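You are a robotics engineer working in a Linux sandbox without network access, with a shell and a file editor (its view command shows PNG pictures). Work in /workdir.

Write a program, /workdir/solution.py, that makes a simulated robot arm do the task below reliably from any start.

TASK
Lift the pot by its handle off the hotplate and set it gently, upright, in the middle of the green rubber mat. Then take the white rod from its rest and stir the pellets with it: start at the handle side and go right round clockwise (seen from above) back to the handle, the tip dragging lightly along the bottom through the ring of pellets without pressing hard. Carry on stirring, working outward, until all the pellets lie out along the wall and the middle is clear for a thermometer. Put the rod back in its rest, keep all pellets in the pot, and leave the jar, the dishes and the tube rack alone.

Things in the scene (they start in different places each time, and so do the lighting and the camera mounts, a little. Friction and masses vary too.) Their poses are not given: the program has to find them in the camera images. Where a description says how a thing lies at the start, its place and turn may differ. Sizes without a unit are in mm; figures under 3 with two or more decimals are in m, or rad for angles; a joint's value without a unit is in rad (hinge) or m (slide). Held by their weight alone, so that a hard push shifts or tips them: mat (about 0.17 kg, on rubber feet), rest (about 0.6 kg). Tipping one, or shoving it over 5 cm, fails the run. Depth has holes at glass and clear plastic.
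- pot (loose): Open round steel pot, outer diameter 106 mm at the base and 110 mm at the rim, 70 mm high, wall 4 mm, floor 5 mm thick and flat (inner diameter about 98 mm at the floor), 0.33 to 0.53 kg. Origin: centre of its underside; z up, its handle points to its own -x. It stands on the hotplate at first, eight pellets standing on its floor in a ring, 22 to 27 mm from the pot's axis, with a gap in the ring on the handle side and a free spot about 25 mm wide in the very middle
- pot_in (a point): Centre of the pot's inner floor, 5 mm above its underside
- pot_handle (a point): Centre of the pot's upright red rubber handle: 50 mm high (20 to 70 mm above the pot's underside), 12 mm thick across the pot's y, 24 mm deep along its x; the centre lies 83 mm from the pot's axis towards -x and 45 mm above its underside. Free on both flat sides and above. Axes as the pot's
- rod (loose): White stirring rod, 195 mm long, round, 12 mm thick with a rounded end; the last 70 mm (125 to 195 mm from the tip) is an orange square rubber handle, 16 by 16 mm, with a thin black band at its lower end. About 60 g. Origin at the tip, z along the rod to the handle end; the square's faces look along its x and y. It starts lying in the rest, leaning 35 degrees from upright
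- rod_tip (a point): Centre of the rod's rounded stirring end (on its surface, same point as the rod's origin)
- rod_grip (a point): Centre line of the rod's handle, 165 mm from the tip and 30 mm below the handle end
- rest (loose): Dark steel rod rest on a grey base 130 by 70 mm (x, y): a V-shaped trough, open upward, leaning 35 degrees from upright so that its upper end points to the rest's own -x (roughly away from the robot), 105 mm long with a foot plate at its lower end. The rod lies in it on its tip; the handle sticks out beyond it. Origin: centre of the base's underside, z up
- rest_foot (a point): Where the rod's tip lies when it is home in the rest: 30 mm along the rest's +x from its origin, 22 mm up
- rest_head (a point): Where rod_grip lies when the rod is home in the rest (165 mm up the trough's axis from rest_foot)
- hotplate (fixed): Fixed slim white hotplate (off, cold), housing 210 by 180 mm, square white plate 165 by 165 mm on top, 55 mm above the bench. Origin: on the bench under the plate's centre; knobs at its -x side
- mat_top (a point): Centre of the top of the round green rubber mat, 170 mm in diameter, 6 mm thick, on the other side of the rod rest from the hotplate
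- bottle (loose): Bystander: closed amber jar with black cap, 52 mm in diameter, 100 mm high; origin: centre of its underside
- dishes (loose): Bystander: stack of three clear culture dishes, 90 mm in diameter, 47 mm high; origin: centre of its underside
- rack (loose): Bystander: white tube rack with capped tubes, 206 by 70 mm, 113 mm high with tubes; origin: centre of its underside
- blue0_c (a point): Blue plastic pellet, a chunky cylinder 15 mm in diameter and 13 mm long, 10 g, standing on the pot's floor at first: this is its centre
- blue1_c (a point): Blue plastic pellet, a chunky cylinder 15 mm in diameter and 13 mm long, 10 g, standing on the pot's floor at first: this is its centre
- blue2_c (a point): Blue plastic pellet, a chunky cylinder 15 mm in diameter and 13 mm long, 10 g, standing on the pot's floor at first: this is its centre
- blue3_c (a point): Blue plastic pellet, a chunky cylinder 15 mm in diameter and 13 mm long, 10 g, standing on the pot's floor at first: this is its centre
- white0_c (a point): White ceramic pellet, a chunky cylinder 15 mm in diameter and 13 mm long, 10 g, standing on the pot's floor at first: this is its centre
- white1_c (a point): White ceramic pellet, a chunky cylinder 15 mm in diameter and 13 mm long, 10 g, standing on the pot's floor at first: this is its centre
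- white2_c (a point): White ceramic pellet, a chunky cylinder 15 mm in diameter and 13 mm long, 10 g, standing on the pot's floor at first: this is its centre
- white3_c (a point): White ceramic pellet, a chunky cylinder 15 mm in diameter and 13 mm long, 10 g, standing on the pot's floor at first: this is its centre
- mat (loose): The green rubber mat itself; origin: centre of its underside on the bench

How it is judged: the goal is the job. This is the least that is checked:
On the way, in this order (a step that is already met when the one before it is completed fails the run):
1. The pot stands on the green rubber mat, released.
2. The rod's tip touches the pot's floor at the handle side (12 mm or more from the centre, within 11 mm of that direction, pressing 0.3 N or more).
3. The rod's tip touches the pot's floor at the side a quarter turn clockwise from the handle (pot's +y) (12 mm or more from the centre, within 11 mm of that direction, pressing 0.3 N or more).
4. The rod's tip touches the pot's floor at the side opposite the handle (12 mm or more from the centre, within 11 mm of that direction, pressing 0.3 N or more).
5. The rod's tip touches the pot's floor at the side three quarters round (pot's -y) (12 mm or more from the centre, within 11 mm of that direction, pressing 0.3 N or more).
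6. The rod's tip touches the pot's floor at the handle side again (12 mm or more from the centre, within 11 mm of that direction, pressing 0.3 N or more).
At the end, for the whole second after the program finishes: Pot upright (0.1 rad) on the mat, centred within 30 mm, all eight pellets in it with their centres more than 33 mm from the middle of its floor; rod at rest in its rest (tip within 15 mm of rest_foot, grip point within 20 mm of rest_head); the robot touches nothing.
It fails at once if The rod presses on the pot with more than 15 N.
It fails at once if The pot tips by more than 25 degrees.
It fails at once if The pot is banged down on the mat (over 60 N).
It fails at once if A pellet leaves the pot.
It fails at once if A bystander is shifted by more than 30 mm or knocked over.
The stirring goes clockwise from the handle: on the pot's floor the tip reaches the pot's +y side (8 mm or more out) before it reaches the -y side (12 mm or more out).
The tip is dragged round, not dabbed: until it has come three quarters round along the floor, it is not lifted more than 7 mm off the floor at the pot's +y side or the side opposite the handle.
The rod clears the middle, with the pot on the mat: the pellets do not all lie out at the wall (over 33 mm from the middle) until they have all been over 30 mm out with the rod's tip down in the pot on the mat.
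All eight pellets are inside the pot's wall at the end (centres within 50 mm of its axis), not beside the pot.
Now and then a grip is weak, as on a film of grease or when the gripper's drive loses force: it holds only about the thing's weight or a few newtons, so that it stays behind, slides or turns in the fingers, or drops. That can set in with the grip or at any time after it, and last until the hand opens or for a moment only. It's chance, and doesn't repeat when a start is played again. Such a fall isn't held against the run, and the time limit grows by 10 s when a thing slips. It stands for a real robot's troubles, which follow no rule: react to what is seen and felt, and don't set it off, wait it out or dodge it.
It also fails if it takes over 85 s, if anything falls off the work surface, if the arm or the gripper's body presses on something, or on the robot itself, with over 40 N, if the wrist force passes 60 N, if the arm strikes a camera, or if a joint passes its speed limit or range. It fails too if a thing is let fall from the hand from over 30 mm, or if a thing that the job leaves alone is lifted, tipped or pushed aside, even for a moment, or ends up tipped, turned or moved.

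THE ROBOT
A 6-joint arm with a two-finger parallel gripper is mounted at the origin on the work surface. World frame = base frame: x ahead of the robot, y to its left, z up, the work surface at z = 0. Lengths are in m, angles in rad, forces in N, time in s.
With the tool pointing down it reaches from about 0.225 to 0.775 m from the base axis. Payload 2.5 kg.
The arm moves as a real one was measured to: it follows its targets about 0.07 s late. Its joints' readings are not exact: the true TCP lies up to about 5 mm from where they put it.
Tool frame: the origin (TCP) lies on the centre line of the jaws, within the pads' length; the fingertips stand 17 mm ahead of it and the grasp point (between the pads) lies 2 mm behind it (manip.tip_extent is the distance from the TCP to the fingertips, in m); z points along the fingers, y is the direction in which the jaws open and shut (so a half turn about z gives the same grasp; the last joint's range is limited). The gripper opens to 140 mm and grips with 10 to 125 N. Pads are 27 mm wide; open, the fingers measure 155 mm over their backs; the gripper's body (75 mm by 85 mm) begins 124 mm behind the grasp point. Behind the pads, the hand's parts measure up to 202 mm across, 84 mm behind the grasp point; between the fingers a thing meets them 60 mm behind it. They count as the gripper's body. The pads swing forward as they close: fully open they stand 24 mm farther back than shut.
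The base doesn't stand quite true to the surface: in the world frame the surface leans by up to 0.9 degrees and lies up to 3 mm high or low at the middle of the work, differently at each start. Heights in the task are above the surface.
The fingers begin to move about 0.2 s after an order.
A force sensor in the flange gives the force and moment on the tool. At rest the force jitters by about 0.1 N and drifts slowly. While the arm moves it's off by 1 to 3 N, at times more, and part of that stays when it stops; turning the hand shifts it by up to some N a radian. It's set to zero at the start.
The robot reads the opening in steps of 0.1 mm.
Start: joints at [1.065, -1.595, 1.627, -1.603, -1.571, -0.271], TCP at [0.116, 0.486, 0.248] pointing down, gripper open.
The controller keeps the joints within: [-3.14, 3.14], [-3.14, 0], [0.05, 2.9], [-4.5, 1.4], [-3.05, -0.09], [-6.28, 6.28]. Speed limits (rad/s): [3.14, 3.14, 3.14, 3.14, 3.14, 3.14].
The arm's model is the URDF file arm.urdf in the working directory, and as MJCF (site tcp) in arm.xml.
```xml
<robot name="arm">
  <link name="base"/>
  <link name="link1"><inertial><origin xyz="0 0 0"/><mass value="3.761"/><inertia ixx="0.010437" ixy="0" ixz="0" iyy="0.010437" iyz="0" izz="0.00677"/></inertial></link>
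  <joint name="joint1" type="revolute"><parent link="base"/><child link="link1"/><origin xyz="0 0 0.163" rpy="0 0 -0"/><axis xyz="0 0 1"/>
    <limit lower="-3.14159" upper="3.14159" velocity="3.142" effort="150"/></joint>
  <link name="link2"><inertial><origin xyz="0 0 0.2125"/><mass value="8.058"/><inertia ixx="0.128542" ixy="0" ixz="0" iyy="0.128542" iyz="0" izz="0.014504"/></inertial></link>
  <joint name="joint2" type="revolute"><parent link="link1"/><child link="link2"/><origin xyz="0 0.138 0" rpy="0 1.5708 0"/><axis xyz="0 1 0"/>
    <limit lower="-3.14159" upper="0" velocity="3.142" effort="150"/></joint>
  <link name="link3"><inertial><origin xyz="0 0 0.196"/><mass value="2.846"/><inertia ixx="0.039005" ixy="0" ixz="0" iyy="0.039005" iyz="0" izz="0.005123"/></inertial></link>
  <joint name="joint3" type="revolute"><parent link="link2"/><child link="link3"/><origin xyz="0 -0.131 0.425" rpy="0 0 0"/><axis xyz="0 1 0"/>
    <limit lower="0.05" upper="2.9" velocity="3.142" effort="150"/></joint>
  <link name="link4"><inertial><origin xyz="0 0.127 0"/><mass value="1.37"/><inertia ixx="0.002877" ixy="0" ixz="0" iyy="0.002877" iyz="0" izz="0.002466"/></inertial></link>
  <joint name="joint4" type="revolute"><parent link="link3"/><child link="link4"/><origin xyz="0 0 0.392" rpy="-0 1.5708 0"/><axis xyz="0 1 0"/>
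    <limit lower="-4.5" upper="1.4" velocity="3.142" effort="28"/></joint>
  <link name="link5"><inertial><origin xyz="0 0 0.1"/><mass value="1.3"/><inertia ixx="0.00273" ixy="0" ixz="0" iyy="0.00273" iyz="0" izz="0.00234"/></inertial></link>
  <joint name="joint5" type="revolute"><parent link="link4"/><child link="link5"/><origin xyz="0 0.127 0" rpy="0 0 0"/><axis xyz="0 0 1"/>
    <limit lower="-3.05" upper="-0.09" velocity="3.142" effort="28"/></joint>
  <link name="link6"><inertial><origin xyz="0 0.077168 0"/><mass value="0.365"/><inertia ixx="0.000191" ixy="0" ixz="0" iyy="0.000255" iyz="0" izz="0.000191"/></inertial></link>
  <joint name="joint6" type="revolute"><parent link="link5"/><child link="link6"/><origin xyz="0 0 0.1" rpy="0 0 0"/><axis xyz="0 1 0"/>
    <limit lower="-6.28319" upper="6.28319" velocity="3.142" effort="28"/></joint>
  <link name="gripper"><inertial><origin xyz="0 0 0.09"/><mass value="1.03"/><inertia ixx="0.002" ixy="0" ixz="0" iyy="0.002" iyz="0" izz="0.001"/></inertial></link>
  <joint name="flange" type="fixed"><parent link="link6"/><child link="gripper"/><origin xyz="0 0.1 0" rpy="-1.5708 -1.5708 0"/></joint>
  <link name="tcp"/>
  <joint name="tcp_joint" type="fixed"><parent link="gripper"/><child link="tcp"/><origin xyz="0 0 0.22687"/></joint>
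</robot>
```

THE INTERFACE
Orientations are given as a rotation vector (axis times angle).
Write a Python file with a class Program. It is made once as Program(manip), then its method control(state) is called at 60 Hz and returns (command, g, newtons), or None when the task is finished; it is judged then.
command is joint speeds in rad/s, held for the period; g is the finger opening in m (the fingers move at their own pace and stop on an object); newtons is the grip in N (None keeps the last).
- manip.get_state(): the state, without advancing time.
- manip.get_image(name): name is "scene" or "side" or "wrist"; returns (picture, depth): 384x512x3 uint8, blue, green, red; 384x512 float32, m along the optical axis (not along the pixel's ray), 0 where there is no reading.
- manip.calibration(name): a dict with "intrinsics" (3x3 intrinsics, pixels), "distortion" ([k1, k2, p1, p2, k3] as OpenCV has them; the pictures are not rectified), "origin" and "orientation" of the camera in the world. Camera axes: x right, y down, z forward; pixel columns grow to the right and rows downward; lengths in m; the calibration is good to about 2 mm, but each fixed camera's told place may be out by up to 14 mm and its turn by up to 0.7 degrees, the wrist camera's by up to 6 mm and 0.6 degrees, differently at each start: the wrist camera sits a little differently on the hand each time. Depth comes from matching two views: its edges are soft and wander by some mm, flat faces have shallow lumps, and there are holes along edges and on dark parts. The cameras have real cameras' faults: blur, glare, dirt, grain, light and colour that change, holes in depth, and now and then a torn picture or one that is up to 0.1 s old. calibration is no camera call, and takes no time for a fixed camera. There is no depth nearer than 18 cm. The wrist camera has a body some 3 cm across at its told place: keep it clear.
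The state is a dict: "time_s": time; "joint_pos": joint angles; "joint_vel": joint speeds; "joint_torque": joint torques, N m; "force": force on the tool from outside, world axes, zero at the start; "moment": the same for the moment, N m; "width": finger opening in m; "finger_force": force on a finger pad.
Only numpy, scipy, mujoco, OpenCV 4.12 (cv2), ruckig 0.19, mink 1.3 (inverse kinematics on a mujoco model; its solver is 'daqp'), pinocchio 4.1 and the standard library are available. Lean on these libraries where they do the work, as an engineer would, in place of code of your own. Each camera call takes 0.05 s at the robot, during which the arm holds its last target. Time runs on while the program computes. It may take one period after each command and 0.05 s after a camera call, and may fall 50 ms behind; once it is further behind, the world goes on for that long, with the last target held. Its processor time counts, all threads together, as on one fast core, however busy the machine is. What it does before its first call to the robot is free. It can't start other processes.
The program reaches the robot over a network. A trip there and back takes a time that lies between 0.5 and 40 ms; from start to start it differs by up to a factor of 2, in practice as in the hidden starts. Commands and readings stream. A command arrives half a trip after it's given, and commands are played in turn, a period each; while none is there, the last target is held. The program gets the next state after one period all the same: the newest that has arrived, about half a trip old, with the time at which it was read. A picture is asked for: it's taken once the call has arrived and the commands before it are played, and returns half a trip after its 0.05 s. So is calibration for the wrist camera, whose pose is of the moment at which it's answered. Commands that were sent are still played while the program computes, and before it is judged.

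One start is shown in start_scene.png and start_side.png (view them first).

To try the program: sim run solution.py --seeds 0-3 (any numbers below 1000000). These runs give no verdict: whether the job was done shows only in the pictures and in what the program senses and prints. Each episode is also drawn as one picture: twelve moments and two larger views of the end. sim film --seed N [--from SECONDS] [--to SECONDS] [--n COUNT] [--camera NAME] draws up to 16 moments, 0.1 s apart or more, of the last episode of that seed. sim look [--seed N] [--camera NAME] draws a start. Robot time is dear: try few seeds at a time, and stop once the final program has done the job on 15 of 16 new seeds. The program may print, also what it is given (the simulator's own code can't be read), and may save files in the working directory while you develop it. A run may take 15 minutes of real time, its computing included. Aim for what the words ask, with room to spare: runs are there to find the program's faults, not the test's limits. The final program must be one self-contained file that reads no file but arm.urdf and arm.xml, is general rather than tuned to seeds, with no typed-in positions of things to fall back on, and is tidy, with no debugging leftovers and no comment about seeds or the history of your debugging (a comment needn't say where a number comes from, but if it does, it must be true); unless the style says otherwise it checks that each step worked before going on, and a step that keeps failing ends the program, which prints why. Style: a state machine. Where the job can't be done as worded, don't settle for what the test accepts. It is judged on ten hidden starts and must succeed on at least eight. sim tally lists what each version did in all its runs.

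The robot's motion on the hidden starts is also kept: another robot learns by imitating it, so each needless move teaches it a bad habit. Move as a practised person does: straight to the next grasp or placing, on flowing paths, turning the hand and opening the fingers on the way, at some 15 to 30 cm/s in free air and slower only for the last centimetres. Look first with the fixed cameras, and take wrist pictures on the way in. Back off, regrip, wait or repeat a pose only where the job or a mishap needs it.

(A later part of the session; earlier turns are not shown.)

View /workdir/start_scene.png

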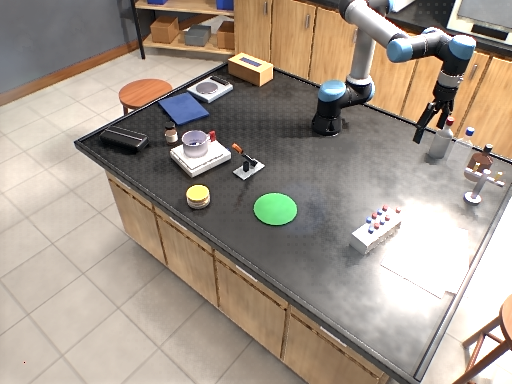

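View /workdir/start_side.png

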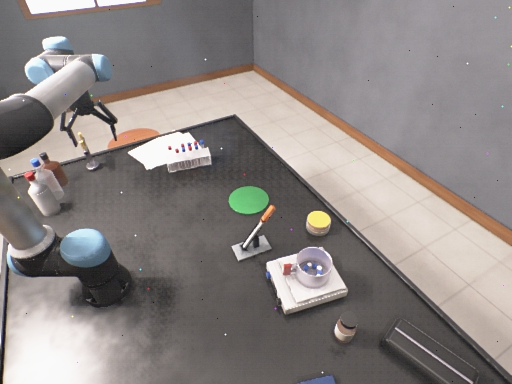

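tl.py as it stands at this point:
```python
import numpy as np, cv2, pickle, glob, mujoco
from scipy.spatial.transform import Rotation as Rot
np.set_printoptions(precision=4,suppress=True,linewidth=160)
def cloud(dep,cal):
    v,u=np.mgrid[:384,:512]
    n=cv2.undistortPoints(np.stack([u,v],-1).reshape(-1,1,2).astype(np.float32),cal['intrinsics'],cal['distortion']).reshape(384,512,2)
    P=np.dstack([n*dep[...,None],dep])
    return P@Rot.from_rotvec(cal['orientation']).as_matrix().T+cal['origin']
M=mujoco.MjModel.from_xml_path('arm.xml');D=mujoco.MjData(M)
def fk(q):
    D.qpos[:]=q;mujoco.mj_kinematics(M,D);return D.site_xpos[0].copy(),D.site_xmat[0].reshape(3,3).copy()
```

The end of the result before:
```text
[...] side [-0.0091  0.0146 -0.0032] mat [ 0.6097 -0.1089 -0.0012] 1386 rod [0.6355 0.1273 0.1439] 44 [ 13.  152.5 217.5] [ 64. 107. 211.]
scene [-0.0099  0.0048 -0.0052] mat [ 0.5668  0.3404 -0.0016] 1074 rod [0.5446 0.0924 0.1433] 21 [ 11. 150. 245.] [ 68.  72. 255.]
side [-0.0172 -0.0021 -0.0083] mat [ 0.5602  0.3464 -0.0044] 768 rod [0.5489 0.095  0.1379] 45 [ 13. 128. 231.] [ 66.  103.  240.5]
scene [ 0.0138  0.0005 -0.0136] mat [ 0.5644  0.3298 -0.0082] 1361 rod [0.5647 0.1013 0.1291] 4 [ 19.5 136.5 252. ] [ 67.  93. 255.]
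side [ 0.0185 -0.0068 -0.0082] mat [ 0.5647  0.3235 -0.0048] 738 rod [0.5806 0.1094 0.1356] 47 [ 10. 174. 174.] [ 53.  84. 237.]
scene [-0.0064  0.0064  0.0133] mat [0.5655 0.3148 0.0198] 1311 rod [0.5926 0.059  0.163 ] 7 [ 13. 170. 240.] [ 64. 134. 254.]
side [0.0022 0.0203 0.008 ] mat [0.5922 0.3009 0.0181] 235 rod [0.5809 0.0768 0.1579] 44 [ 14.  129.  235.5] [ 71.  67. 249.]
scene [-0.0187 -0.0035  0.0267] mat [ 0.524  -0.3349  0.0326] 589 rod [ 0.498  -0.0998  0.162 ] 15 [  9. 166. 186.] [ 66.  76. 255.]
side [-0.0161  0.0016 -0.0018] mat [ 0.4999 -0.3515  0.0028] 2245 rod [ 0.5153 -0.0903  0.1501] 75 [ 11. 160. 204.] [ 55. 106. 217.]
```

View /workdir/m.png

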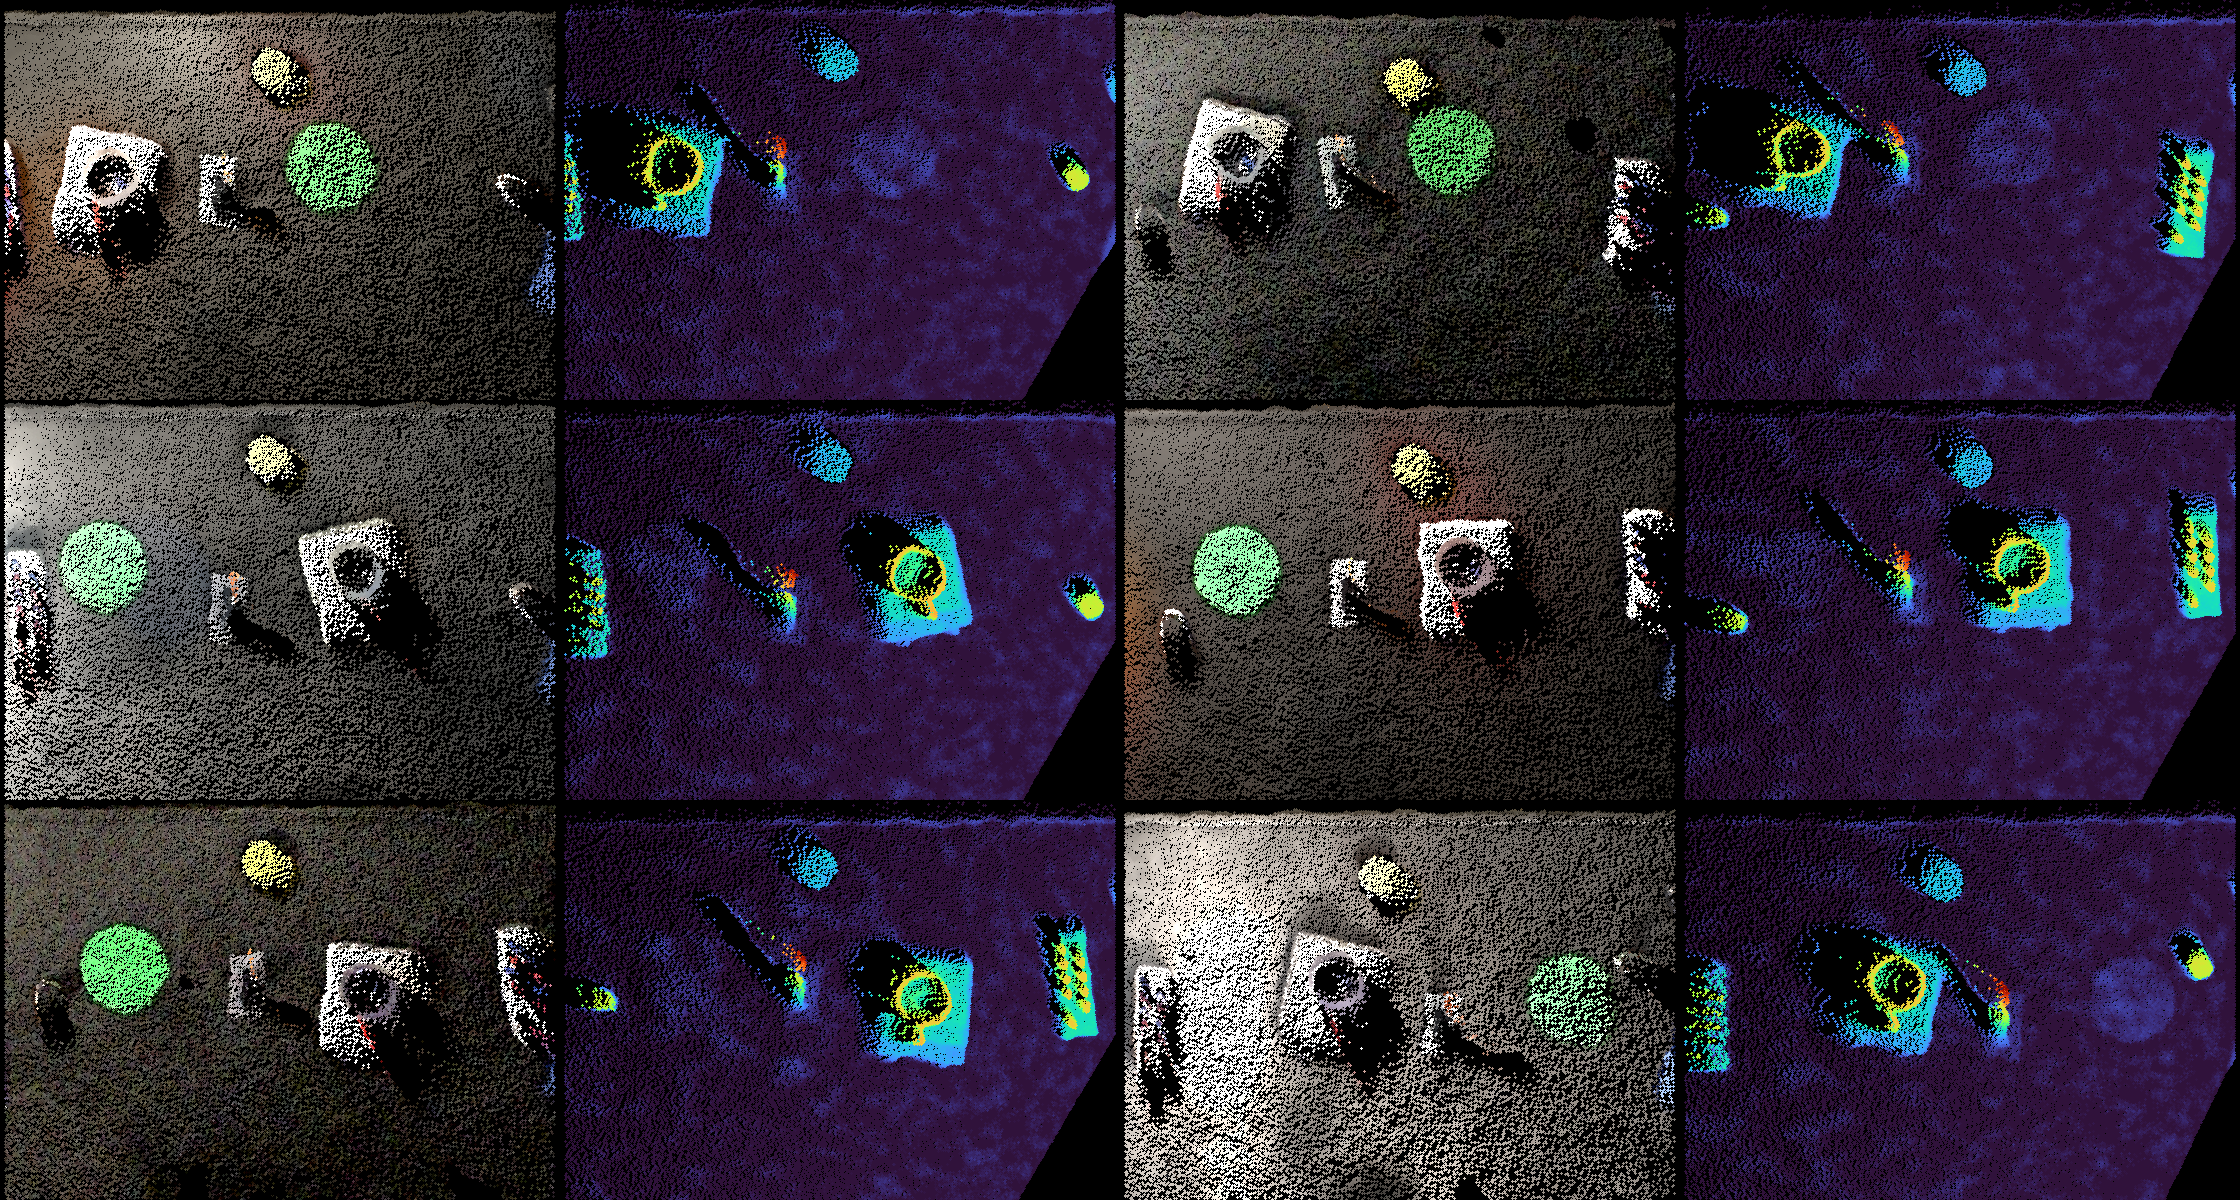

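```bash
cd /workdir; cat > a2.py <<'E'
from tl import *
fs=sorted(glob.glob('data/p0_*'))
rows=[]
for f in fs:
    d=pickle.load(open(f,'rb'));im,dep=d['wrist'][0];cal=d['wrist_cal']
    p,R=fk(d['state']['joint_pos']);Rc=Rot.from_rotvec(cal['orientation']).as_matrix()
    X=np.array([[sx*.0135,sy*.07,z] for sx in(-1,1) for sy in(-1,1) for z in (-.007,-.045)])@R.T+p
    uv=cv2.projectPoints((X-cal['origin'])@Rc,np.zeros(3),np.zeros(3),cal['intrinsics'],cal['distortion'])[0][:,0]
    h=cv2.applyColorMap(np.clip((dep-.15)/.35*255,0,255).astype(np.uint8),cv2.COLORMAP_TURBO);h[dep==0]=0
    b=cv2.resize(im,None,fx=2,fy=2,interpolation=cv2.INTER_CUBIC)
    for u in uv: cv2.circle(b,tuple(np.round(u*2+.5).astype(int)),2,(0,0,255),-1)
    rows.append(np.hstack([b[400:700,100:924],cv2.resize(h,None,fx=2,fy=2,interpolation=0)[400:700,100:924]]))
    P=cloud(dep,cal);ok=(dep>0);ok[200:]=0;ok[:,:150]=0;Q=P[ok];A=np.c_[Q[:,:2]-p[:2],np.ones(len(Q))];c=np.array([0,0,np.median(Q[:,2])])
    for t in (.02,.012,.008,.005):
        w=abs(Q[:,2]-A@c)<t;c=np.linalg.lstsq(A[w],Q[w,2],rcond=None)[0]
    print(c,np.std(Q[w,2]-A[w]@c))
cv2.imwrite('m.png',np.vstack(rows))
E
python a2.py
```

View /workdir/m.png

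```text
[0.0174 0.0263 0.0066] 0.0018514938204008291
[-0.0002  0.0251  0.0099] 0.0018511582153085987
[-0.0058  0.0136  0.008 ] 0.0018402112947369543
[ 0.0177  0.0184 -0.0045] 0.0018761025539044084
[0.0083 0.0292 0.0034] 0.0017986578606253318
[-0.0024  0.0105  0.0012] 0.0018537345214393473
```

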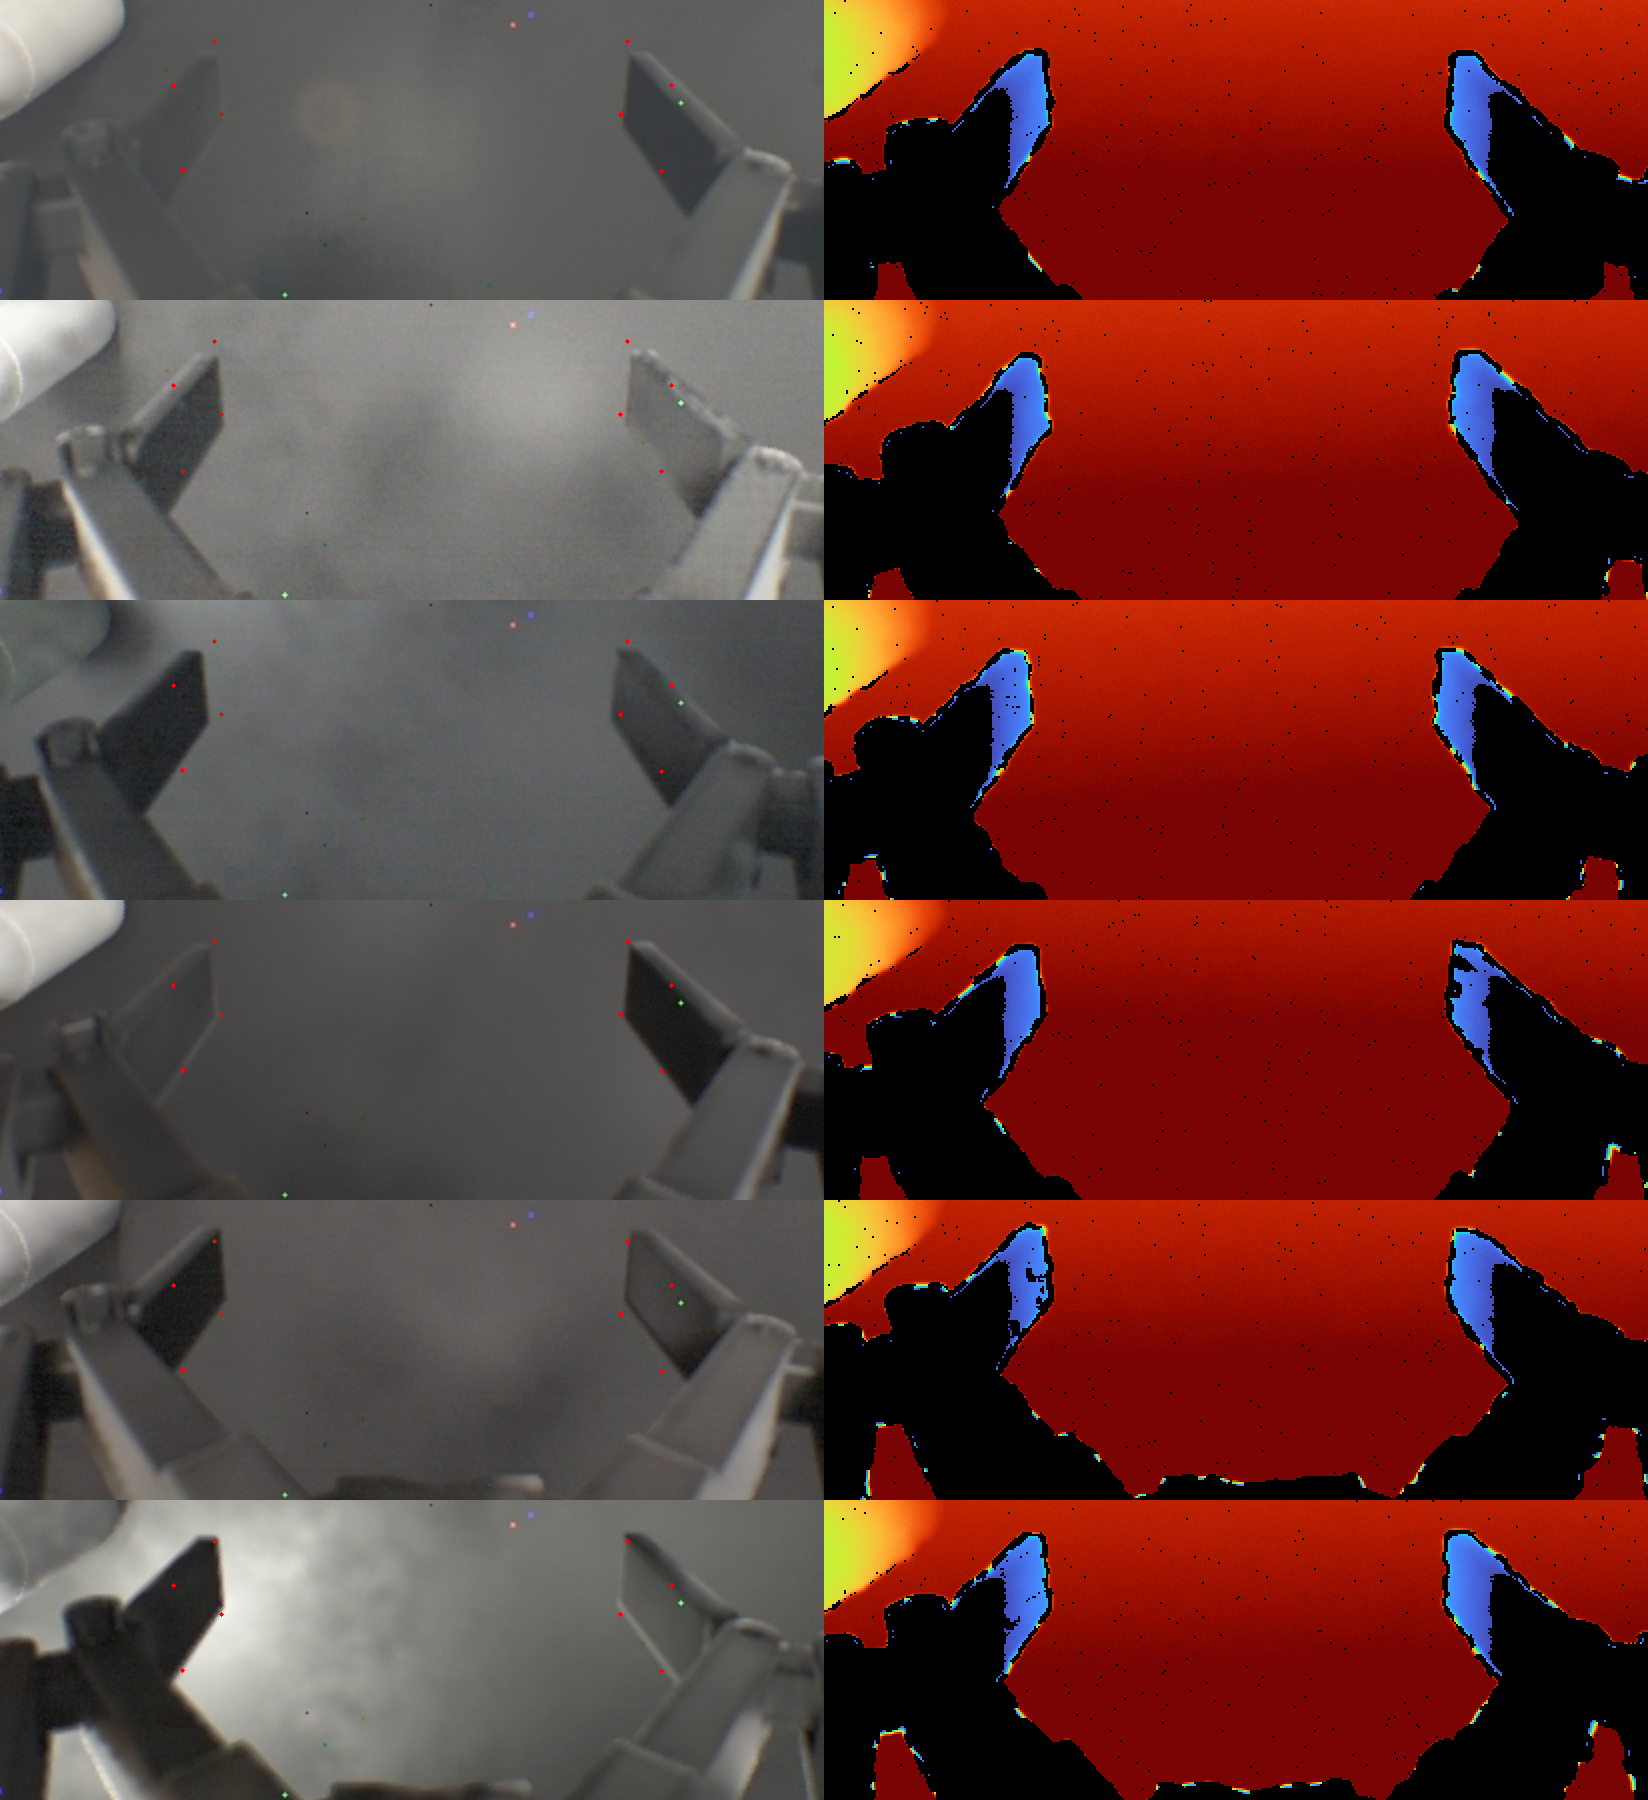

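```bash
cd /workdir; cat > base.py <<'E'
import cv2
import mink
import mujoco
import numpy as np
from ruckig import InputParameter, OutputParameter, Result, Ruckig
from scipy import ndimage
from scipy.interpolate import BSpline
from scipy.optimize import least_squares
from scipy.spatial.transform import Rotation

DT = 1 / 60
UP = np.array([0.0, 0.0, 1.0])

def heading(yaw):
    return np.array([np.cos(yaw), np.sin(yaw), 0.0])

def hand_rotation(yaw, tilt):
    return Rotation.from_euler("ZYX", [yaw, tilt, np.pi]).as_matrix()

def pose(point, yaw, tilt=0.0):
    return np.r_[point, yaw, tilt]

class Arm:
    def __init__(self, joints):
        self.model = mujoco.MjModel.from_xml_path("arm.xml")
        self.data = mujoco.MjData(self.model)
        self.config = mink.Configuration(self.model, joints)
        self.task = mink.FrameTask("tcp", "site", position_cost=1.0, orientation_cost=0.3)
        self.limits = [mink.ConfigurationLimit(self.model), mink.VelocityLimit(self.model, {f"joint{i}": 2.6 for i in range(1, 7)})]
        point, rot = self.fk(joints)
        self.target = pose(point, np.arctan2(rot[1, 0], rot[0, 0]))
    def fk(self, joints):
        self.data.qpos[:] = joints
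        mujoco.mj_kinematics(self.model, self.data)
        return self.data.site_xpos[0].copy(), self.data.site_xmat[0].reshape(3, 3).copy()
    def step(self, target):
        self.target = target
        self.task.set_target(mink.SE3.from_rotation_and_translation(mink.SO3.from_matrix(hand_rotation(*target[3:])), target[:3]))
        speeds = mink.solve_ik(self.config, [self.task], DT, "daqp", damping=1e-8, limits=self.limits)
        self.config.integrate_inplace(speeds, DT)
        return speeds

def trajectory(poses, speed=0.3, accel=0.9, end_speed=0.0):
    poses = np.array(poses)
    degree = min(3, len(poses) - 1)
    knots = np.r_[np.zeros(degree), np.linspace(0, 1, len(poses) - degree + 1), np.ones(degree)]
    spline = BSpline(knots, poses, degree)
    u = np.linspace(0, 1, 400)
    arc = np.r_[0, np.cumsum(np.linalg.norm(np.diff(spline(u), axis=0) * [1, 1, 1, .15, .2], axis=1))]
    otg, inp, out = Ruckig(1, DT), InputParameter(1), OutputParameter(1)
    inp.target_position, inp.target_velocity = [arc[-1]], [end_speed]
    inp.max_velocity, inp.max_acceleration, inp.max_jerk = [speed], [accel], [6.0]
    result = Result.Working
    while result == Result.Working:
        result = otg.update(inp, out)
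        out.pass_to_input(inp)
        yield spline(np.interp(out.new_position[0], arc, u))
E
cat base.py > probe1.py; cat >> probe1.py <<'E'
import pickle,time
def cloud(dep,cal):
    v,u=np.mgrid[:384,:512]
    n=cv2.undistortPoints(np.stack([u,v],-1).reshape(-1,1,2).astype(np.float32),cal['intrinsics'],cal['distortion']).reshape(384,512,2)
    return np.dstack([n*dep[...,None],dep])@Rotation.from_rotvec(cal['orientation']).as_matrix().T+cal['origin']
class Program:
    def __init__(s,m): s.m=m; s.g=None; s.log=[]; s.d={}; s.w=.14
    def control(s,st):
        s.st=st
        if s.g is None: s.arm=Arm(st['joint_pos']); s.g=s.run()
        t=next(s.g,None)
        if t is None:
            s.d['log']=s.log; pickle.dump(s.d,open(f'data/p1_{time.time_ns()}.pkl','wb')); return None
        v=s.arm.step(t); s.log.append((st,s.arm.config.q.copy(),t))
        return v,s.w,None
    def snap(s,k,n='wrist'):
        s.d[k]=(*s.m.get_image(n),s.m.calibration(n),s.m.get_state())
    def hold(s,n):
        for i in range(n): yield s.arm.target
    def run(s):
        for n in('scene','side','wrist'): s.snap(n,n)
        im,dep,cal,_=s.d['side'];P=cloud(dep,cal)
        ok=(dep>0)&(P[...,0]>.3)&(P[...,0]<.75)&(abs(P[...,1])<.5)
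        H=P[...,2]-np.median(P[ok][:,2])
        hsv=cv2.cvtColor(cv2.GaussianBlur(im,(3,3),0),cv2.COLOR_BGR2HSV)
        g=ok&(hsv[...,0]>45)&(hsv[...,0]<85)&(hsv[...,1]>60)&(hsv[...,2]>100)
        o=ok&(hsv[...,0]>5)&(hsv[...,0]<25)&(hsv[...,1]>90)&(hsv[...,2]>100)&(H>.125)&(H<.2)
        mat=np.median(P[g],0);rod=np.median(P[o],0);guess=2*rod-mat
        pm=ok&(H>.09)&(H<.135)&(np.linalg.norm(P[...,:2]-guess[:2],axis=-1)<.15)
        pot=np.mean(P[pm],0);print(mat,rod,pot)
        s.w=.06
        a=s.arm.target
        yield from trajectory([a,pose([pot[0]-.083,pot[1],.22],0)])
        yield from s.hold(8); s.snap('pot');s.snap('pot2')
        a=s.arm.target
        b=pose([rod[0]-.04,rod[1],.24],0,.1)
        yield from trajectory([a,a+[0,0,.04,0,0],b+[0,0,.02,0,0],b])
        yield from s.hold(8); s.snap('rod');s.snap('rod2')
        yield from trajectory([b,pose([rod[0]+.02,rod[1],.22],0,.43)])
        yield from s.hold(8); s.snap('rod3')
        yield from s.hold(8)
E
sim run probe1.py --seeds 6-11
cat > a3.py <<'E'
from tl import *
rows=[]
for f in sorted(glob.glob('data/p1_*')):
    d=pickle.load(open(f,'rb'));row=[]
    for k in('pot','rod','rod3'):
        im,dep,cal,st=d[k];P=cloud(dep,cal)
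        h=cv2.applyColorMap(np.clip(P[...,2]/.2*255,0,255).astype(np.uint8),cv2.COLORMAP_TURBO);h[dep==0]=0
        sl=(slice(30,280),slice(166,346))
        row+=[im[sl],h[sl]]
    rows.append(np.hstack(row))
cv2.imwrite('m.png',cv2.resize(np.vstack(rows[:3]),None,fx=1.8,fy=1.8,interpolation=cv2.INTER_CUBIC))
cv2.imwrite('m2.png',cv2.resize(np.vstack(rows[3:]),None,fx=1.8,fy=1.8,interpolation=cv2.INTER_CUBIC))
E
python a3.py
```

View /workdir/m.png

View /workdir/m2.png

```text
seed 6: stopped at 0.26 s: the program stopped with an error, or used up its computing time (0.26 s)
  peaks (forces smoothed over 0.04 s; joint_speed as a share of its limit): {'wrist_N': 0.02, 'joint_speed': 0.0}
  printed:
    numpy/_core/fromnumeric.py:3860: RuntimeWarning: Mean of empty slice.
      return _methods._mean(a, axis=axis, dtype=dtype,
    numpy/_core/_methods.py:136: RuntimeWarning: invalid value encountered in divide
      ret = um.true_divide(
    Traceback (most recent call last):
      File "/workdir/probe1.py", line 68, in control
        t=next(s.g,None)
      File "/workdir/probe1.py", line 90, in run
        yield from trajectory([a,pose([pot[0]-.083,pot[1],.22],0)])
      File "/workdir/probe1.py", line 55, in trajectory
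        result = otg.update(inp, out)
    ruckig.RuckigError: 
    [ruckig] target position -nan of DoF 0 should be a valid number.
    [nan nan nan] [ 0.62706101 -0.0126534   0.17262587] [nan nan nan]
seed 7: ran (8.02 s)
  peaks (forces smoothed over 0.04 s; joint_speed as a share of its limit): {'wrist_N': 1.68, 'joint_speed': 0.53}
  printed:
    [0.60183218 0.21187312 0.01392211] [ 0.60925389 -0.05785369  0.1553509 ] [ 0.57740086 -0.28476905  0.10696936]
seed 8: ran (6.84 s)
  peaks (forces smoothed over 0.04 s; joint_speed as a share of its limit): {'wrist_N': 1.69, 'joint_speed': 0.5}
  printed:
    [ 0.60916097 -0.22326359  0.00313697] [0.59934302 0.00627562 0.14767332] [0.56573995 0.28554559 0.10090301]
seed 9: ran (7.46 s)
  peaks (forces smoothed over 0.04 s; joint_speed as a share of its limit): {'wrist_N': 1.68, 'joint_speed': 0.38}
  printed:
    [ 0.52838113  0.30283317 -0.00117762] [0.51998434 0.06914672 0.14035149] [ 0.52241799 -0.13352041  0.09582985]
seed 10: ran (6.64 s)
  peaks (forces smoothed over 0.04 s; joint_speed as a share of its limit): {'wrist_N': 1.67, 'joint_speed': 0.39}
  printed:
    [ 0.48331793 -0.28468767  0.01107814] [ 0.52826539 -0.01276243  0.16138967] [0.50972709 0.18968462 0.11347083]
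seed 11: ran (7.06 s)
  peaks (forces smoothed over 0.04 s; joint_speed as a share of its limit): {'wrist_N': 1.93, 'joint_speed': 0.83}
  printed:
    [ 0.61250592 -0.29040686  0.01753627] [ 0.6648425  -0.07422647  0.15854358] [0.61531705 0.16209043 0.11480801]
seed 7 drawn, picture: /workdir/pics/film_12_7.png
seed 8 drawn, picture: /workdir/pics/film_12_8.png
seed 9 drawn, picture: /workdir/pics/film_12_9.png
seed 10 drawn, picture: /workdir/pics/film_12_10.png
seed 11 drawn, picture: /workdir/pics/film_12_11.png
6 run
```

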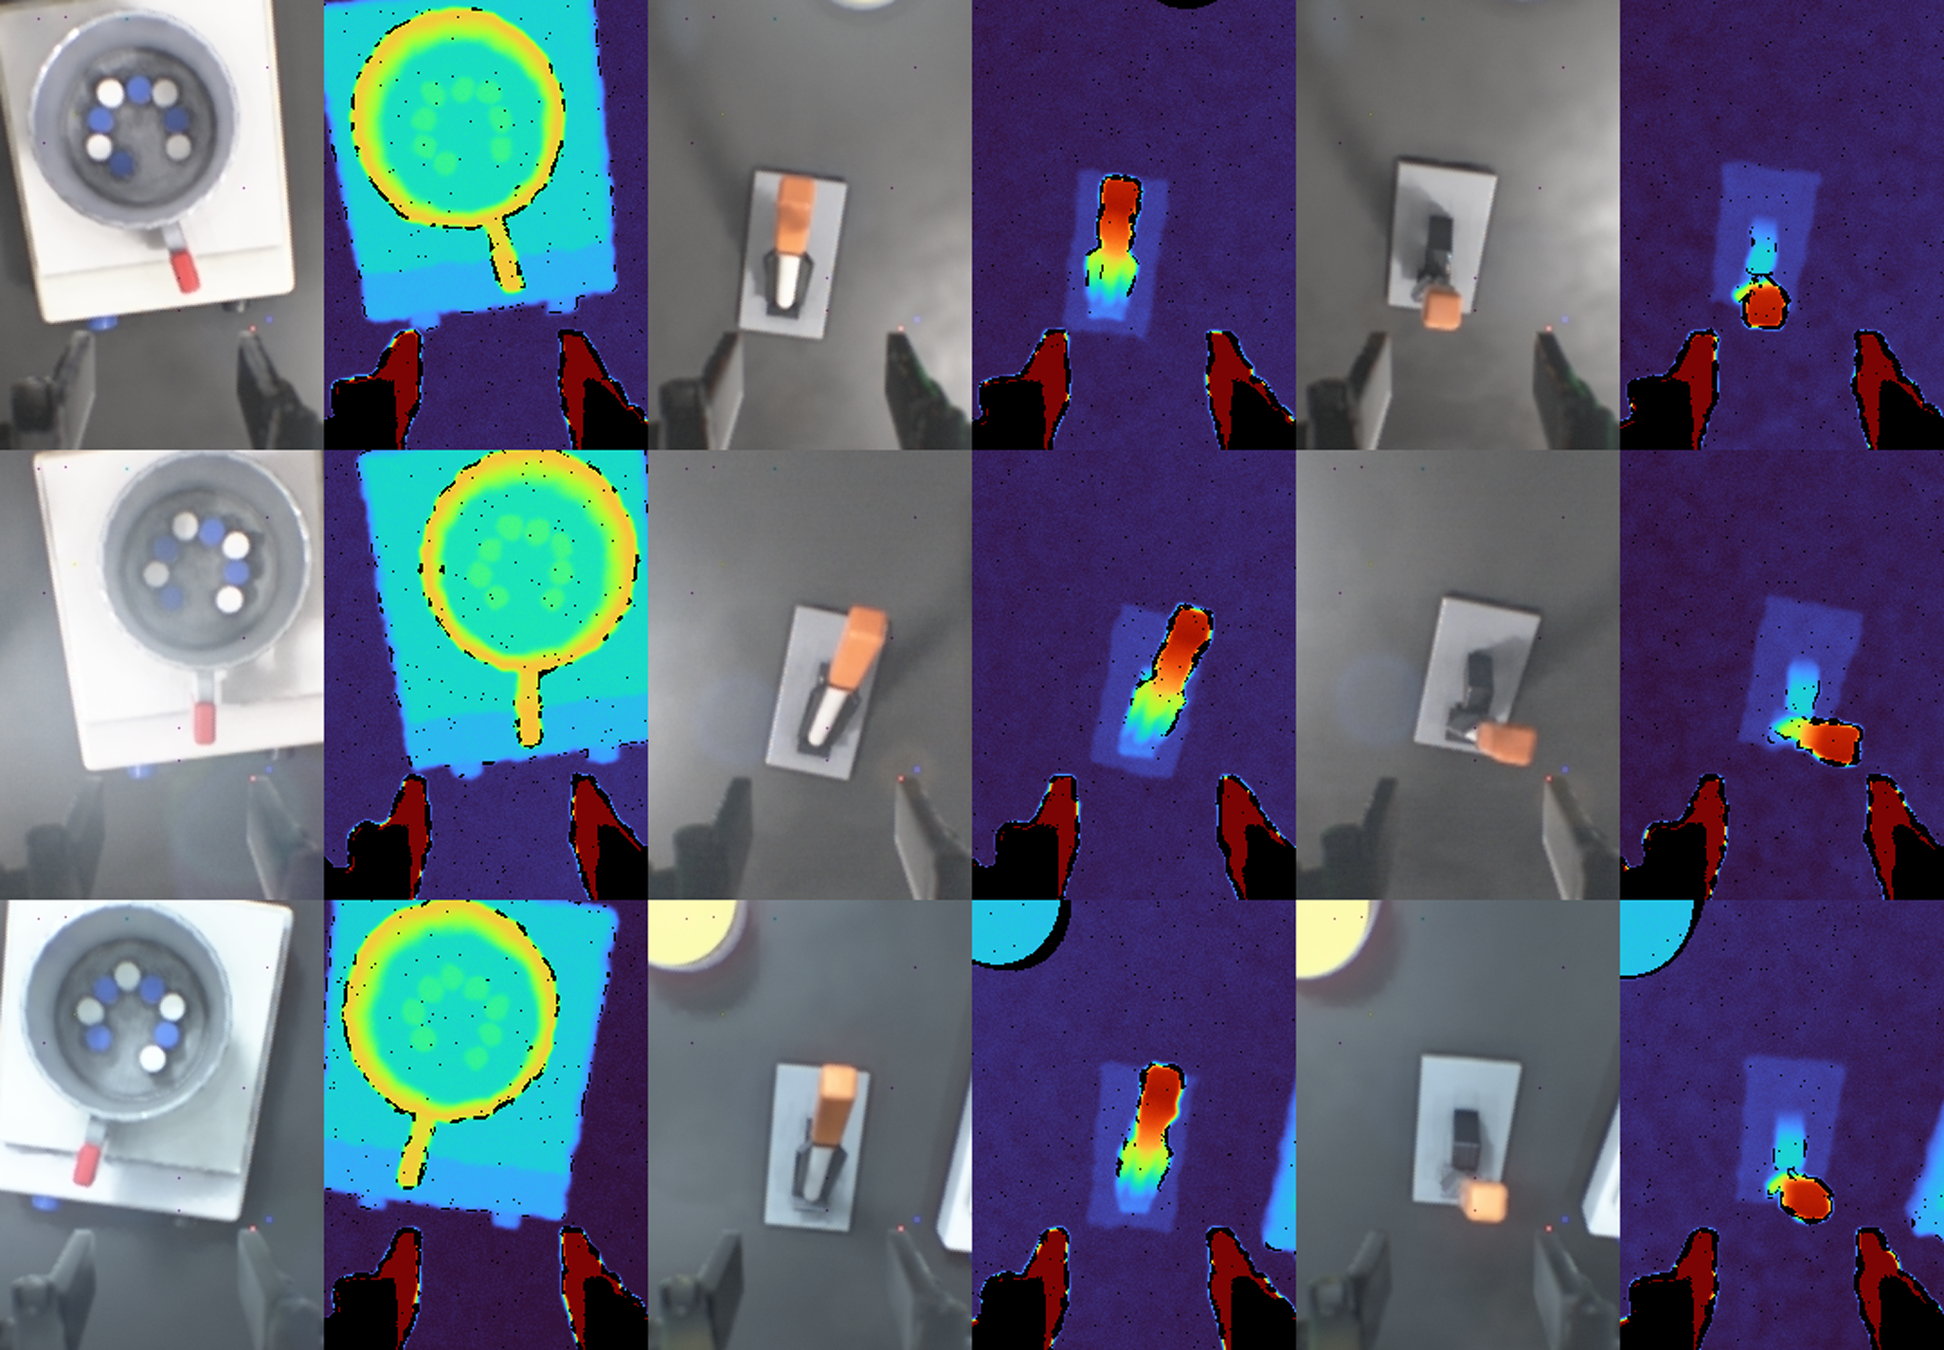

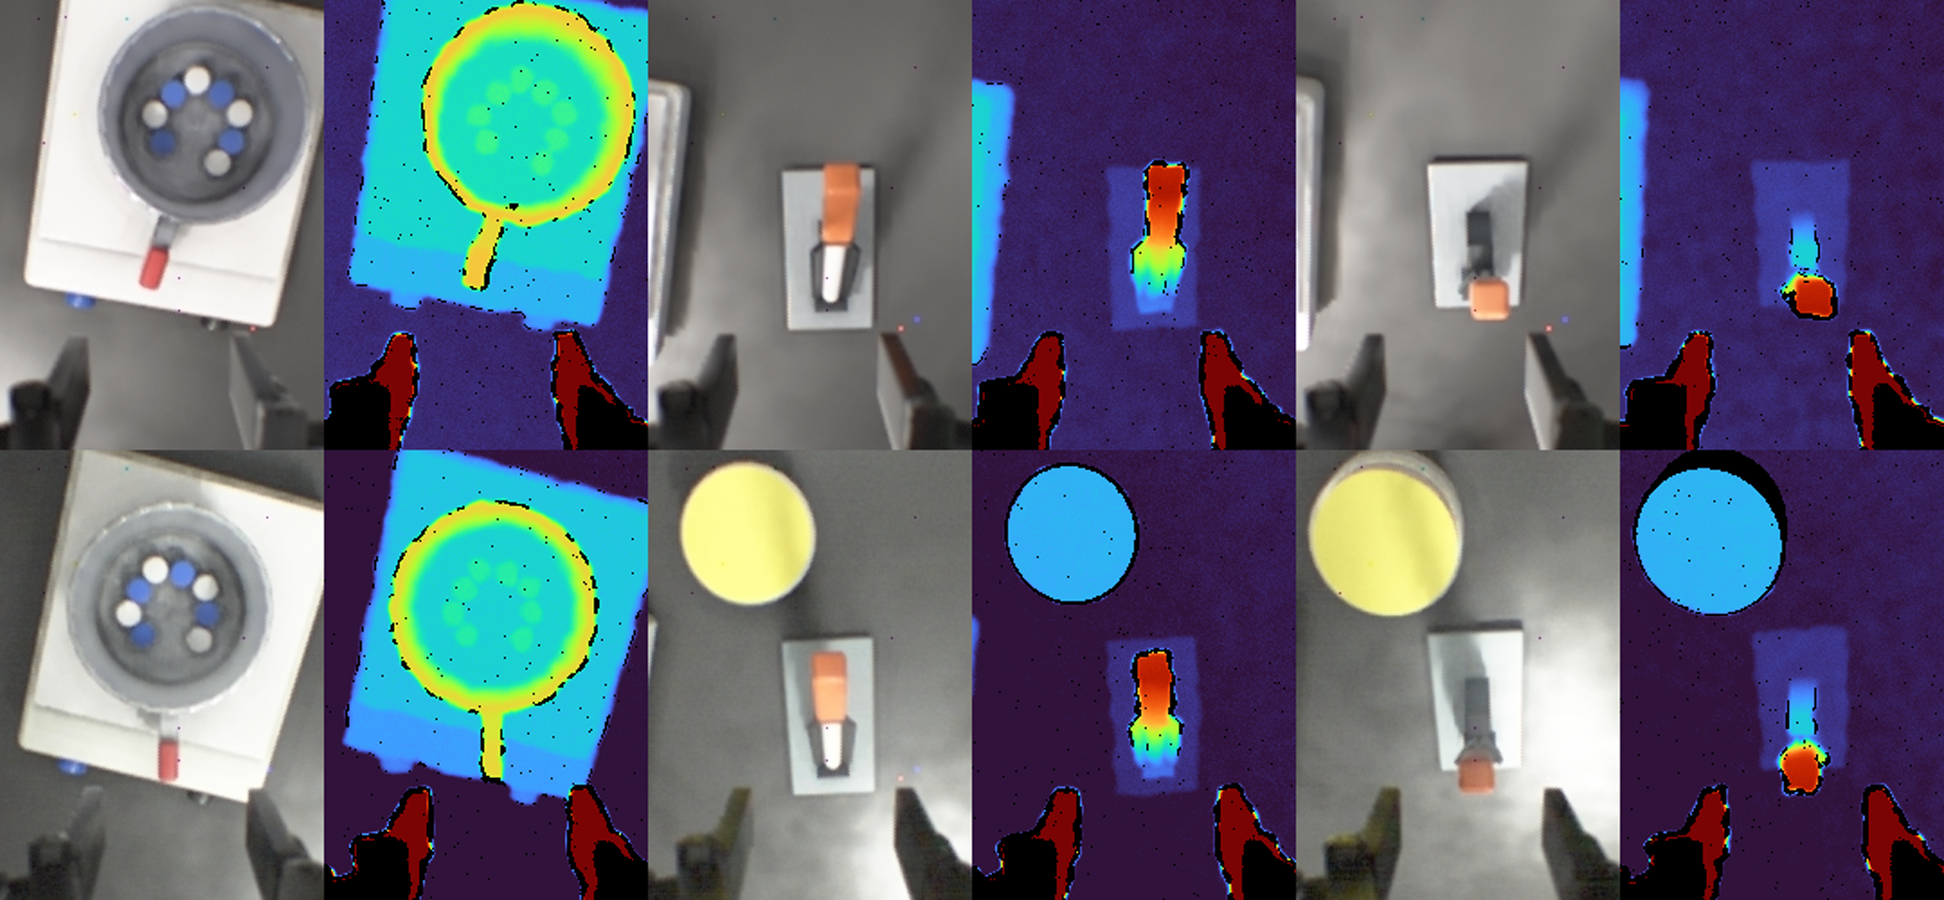

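```bash
cd /workdir; sim look --seed 6 --camera side;sim look --seed 6 --camera scene; python -c "import matplotlib; print(matplotlib.__version__)"; cat > a4.py <<'E'
from tl import *
import os
f=sorted(glob.glob('data/p1_*'))[0];d=pickle.load(open(f,'rb'))
for i,(st,q,t) in enumerate(d['log']):
    if i%9==0:
        p,_=fk(st['joint_pos']);pc,_=fk(q)
        print(round(st['time_s'],3),t,(pc-t[:3])*1e3,(p-pc)*1e3,st['force'].round(2),st['moment'].round(2),st['width'])
L=sorted(glob.glob('pics/look*'),key=os.path.getmtime)[-2:]
cv2.imwrite('m.png',np.hstack([cv2.imread(l) for l in L]))
E
python a4.py
```

View /workdir/m.png

```text
picture: /workdir/pics/look_6.png
picture: /workdir/pics/look_7.png
0.0 [0.1163 0.4863 0.2482 1.336  0.    ] [-0.  0.  0.] [-0.0037  0.002   0.0003] [0. 0. 0.] [-0.01  0.    0.  ] 0.139968
0.367 [0.12   0.4843 0.2479 1.3227 0.    ] [ 0.      0.0008 -0.0001] [-3.192   1.7499  0.2457] [-0.36  0.33 -0.16] [0.04 0.07 0.  ] 0.139968
0.517 [0.1377 0.4746 0.2465 1.2579 0.    ] [ 0.0006  0.006  -0.0006] [-12.6656   6.8861   0.9221] [-0.78  1.86 -0.48] [ 0.08  0.14 -0.01] 0.121824
0.667 [0.1696 0.4571 0.2441 1.1417 0.    ] [ 0.0025  0.0114 -0.0005] [-20.7879  11.4185   1.611 ] [-0.47  1.4   1.22] [ 0.05  0.11 -0.02] 0.084384
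0.817 [0.2051 0.4376 0.2414 1.0122 0.    ] [ 0.0042  0.0106 -0.0001] [-21.9544  12.0957   1.7062] [-0.81  2.34 -1.38] [ 0.   -0.01 -0.04] 0.060048000000000004
0.967 [0.2406 0.4182 0.2386 0.8827 0.    ] [ 0.0057  0.0097 -0.    ] [-21.8795  12.0849   1.7458] [-1.56  2.65 -0.32] [-0.   -0.   -0.04] 0.060048000000000004
1.117 [0.2762 0.3987 0.2359 0.7532 0.    ] [ 0.0071  0.009  -0.0003] [-21.889   12.069    1.7184] [-2.38  3.1   0.73] [-0.   -0.01 -0.05] 0.060048000000000004
1.267 [0.3117 0.3793 0.2332 0.6237 0.    ] [ 0.0083  0.0085 -0.0009] [-21.885   12.0716   1.6891] [-1.79  3.43 -1.31] [ 0.   -0.01 -0.06] 0.060048000000000004
1.417 [0.3472 0.3598 0.2304 0.4942 0.    ] [ 0.0093  0.0082 -0.0018] [-21.8919  12.0728   1.7167] [-3.41  3.08 -0.66] [-0.   -0.01 -0.06] 0.060048000000000004
1.567 [0.3827 0.3403 0.2277 0.3647 0.    ] [ 0.01    0.0083 -0.0029] [-21.8932  12.0697   1.7171] [-2.33  5.1   0.15] [-0.01 -0.01 -0.07] 0.060048000000000004
1.717 [0.4182 0.3209 0.225  0.2352 0.    ] [ 0.0104  0.0086 -0.0042] [-21.8992  12.0683   1.7193] [-2.34  5.34 -0.28] [-0.    0.   -0.07] 0.060048000000000004
1.867 [0.4524 0.3022 0.2223 0.1106 0.    ] [ 0.0081  0.007  -0.0042] [-20.6134  11.3629   1.6226] [-2.72  7.03 -0.22] [-0.01 -0.04 -0.08] 0.060048000000000004
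2.017 [0.4752 0.2897 0.2206 0.0275 0.    ] [ 0.002   0.0019 -0.0012] [-12.3983   6.7666   0.8785] [-1.11  6.41 -1.06] [-0.08 -0.14 -0.09] 0.060048000000000004
2.167 [0.4825 0.2857 0.22   0.0008 0.    ] [ 0.  0. -0.] [-2.9857  1.5311  0.0569] [-0.31  6.17 -0.42] [-0.08 -0.14 -0.09] 0.060048000000000004
2.317 [0.4827 0.2855 0.22   0.     0.    ] [-0.  0. -0.] [ 0.0537 -0.0977 -0.1172] [-1.66  7.48 -0.63] [-0.02 -0.03 -0.1 ] 0.060048000000000004
2.633 [0.4828 0.2855 0.221  0.     0.    ] [-0.0002 -0.0001  0.    ] [-0.0184  0.0546 -0.9782] [-1.2   7.17 -0.59] [-0.   -0.01 -0.08] 0.060048000000000004
2.783 [0.485  0.2773 0.2311 0.     0.0029] [-0.0071 -0.0007  0.0002] [-2.1238  7.0448 -7.2683] [-1.89  8.07 -1.22] [ 0.14  0.05 -0.08] 0.060048000000000004
2.933 [0.4933 0.247  0.2417 0.     0.0138] [-0.0211 -0.0015  0.0011] [-5.8021 21.0304 -6.2576] [-2.5   7.73 -0.38] [ 0.2   0.05 -0.07] 0.060048000000000004
3.083 [0.5049 0.2047 0.2484 0.     0.0289] [-0.0239 -0.0034  0.0016] [-7.2075 26.583  -3.5853] [-2.42  5.68  0.57] [ 0.03 -0.03 -0.07] 0.060048000000000004
3.233 [0.5168 0.1616 0.2518 0.     0.0444] [-0.023  -0.0053  0.0014] [-7.2104 26.6924 -1.7656] [-1.51  7.16 -0.56] [-0.01 -0.08 -0.09] 0.060048000000000004
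3.383 [0.5286 0.1183 0.2531 0.     0.0599] [-0.0222 -0.007   0.0008] [-7.2271 26.7239 -0.5309] [-1.36  6.93  0.19] [ 0.   -0.08 -0.08] 0.060048000000000004
3.533 [0.5405 0.075  0.2525 0.     0.0754] [-0.0215 -0.0083 -0.0002] [-7.2256 26.7244  0.6733] [-2.43  8.01 -0.6 ] [-0.04 -0.13 -0.09] 0.060048000000000004
3.683 [0.5515 0.0347 0.2494 0.     0.0898] [-0.0137 -0.006  -0.001 ] [-6.4669 23.9458  2.2382] [-0.87  7.31  0.62] [-0.07 -0.17 -0.08] 0.060048000000000004
3.833 [0.5581 0.0108 0.2442 0.     0.0984] [-0.0026 -0.001  -0.0003] [-3.3904 12.546   3.3055] [-0.27  5.62  0.79] [-0.19 -0.24 -0.06] 0.060048000000000004
3.983 [0.5593 0.0063 0.2401 0.     0.1   ] [-0.  0.  0.] [-0.2996  1.012   1.8453] [-0.74  5.81  0.16] [-0.17 -0.25 -0.06] 0.060048000000000004
4.133 [0.5593 0.0063 0.24   0.     0.1   ] [ 0.  0. -0.] [-0.028  -0.1099 -0.1282] [-2.18  6.8   0.05] [-0.01 -0.2  -0.08] 0.060048000000000004
4.458 [0.5604 0.0063 0.2397 0.     0.1057] [-0.0003  0.0003 -0.0004] [-1.0545  0.0444  0.33  ] [-2.29  6.92  0.63] [-0.02 -0.16 -0.08] 0.060048000000000004
4.608 [0.5707 0.0063 0.2362 0.     0.1627] [-0.0099  0.006  -0.0086] [-7.9057  0.0736  2.9293] [-3.71  6.68  1.42] [-0.01 -0.02 -0.08] 0.060048000000000004
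4.758 [0.5915 0.0063 0.2293 0.     0.2767] [-0.0344  0.0127 -0.0227] [-13.5284   0.0441   5.2516] [-2.58  7.29  0.52] [-0.01 -0.25 -0.08] 0.060048000000000004
4.908 [0.6109 0.0063 0.2228 0.     0.3837] [-0.0306  0.0078 -0.0176] [-11.1233  -0.0382   4.1352] [0.07 6.69 2.19] [-0.01 -0.69 -0.07] 0.060048000000000004
5.058 [0.6189 0.0063 0.2201 0.     0.4275] [-0.0014  0.0003 -0.0008] [-3.3273 -0.102   0.5587] [0.86 6.56 1.6 ] [-0.02 -0.96 -0.07] 0.060048000000000004
5.208 [0.6193 0.0063 0.22   0.     0.43  ] [ 0. -0.  0.] [ 0.1627 -0.0647 -0.6984] [-0.23  6.7   1.61] [-0.02 -0.86 -0.08] 0.060048000000000004
5.442 [0.6193 0.0063 0.22   0.     0.43  ] [-0.  0. -0.] [ 0.0089  0.0002 -0.0285] [-0.84  6.39  2.03] [-0.03 -0.8  -0.07] 0.060048000000000004
Traceback (most recent call last):
  File "<string>", line 1, in <module>
    import matplotlib; print(matplotlib.__version__)
    ^^^^^^^^^^^^^^^^^
ModuleNotFoundError: No module named 'matplotlib'
```

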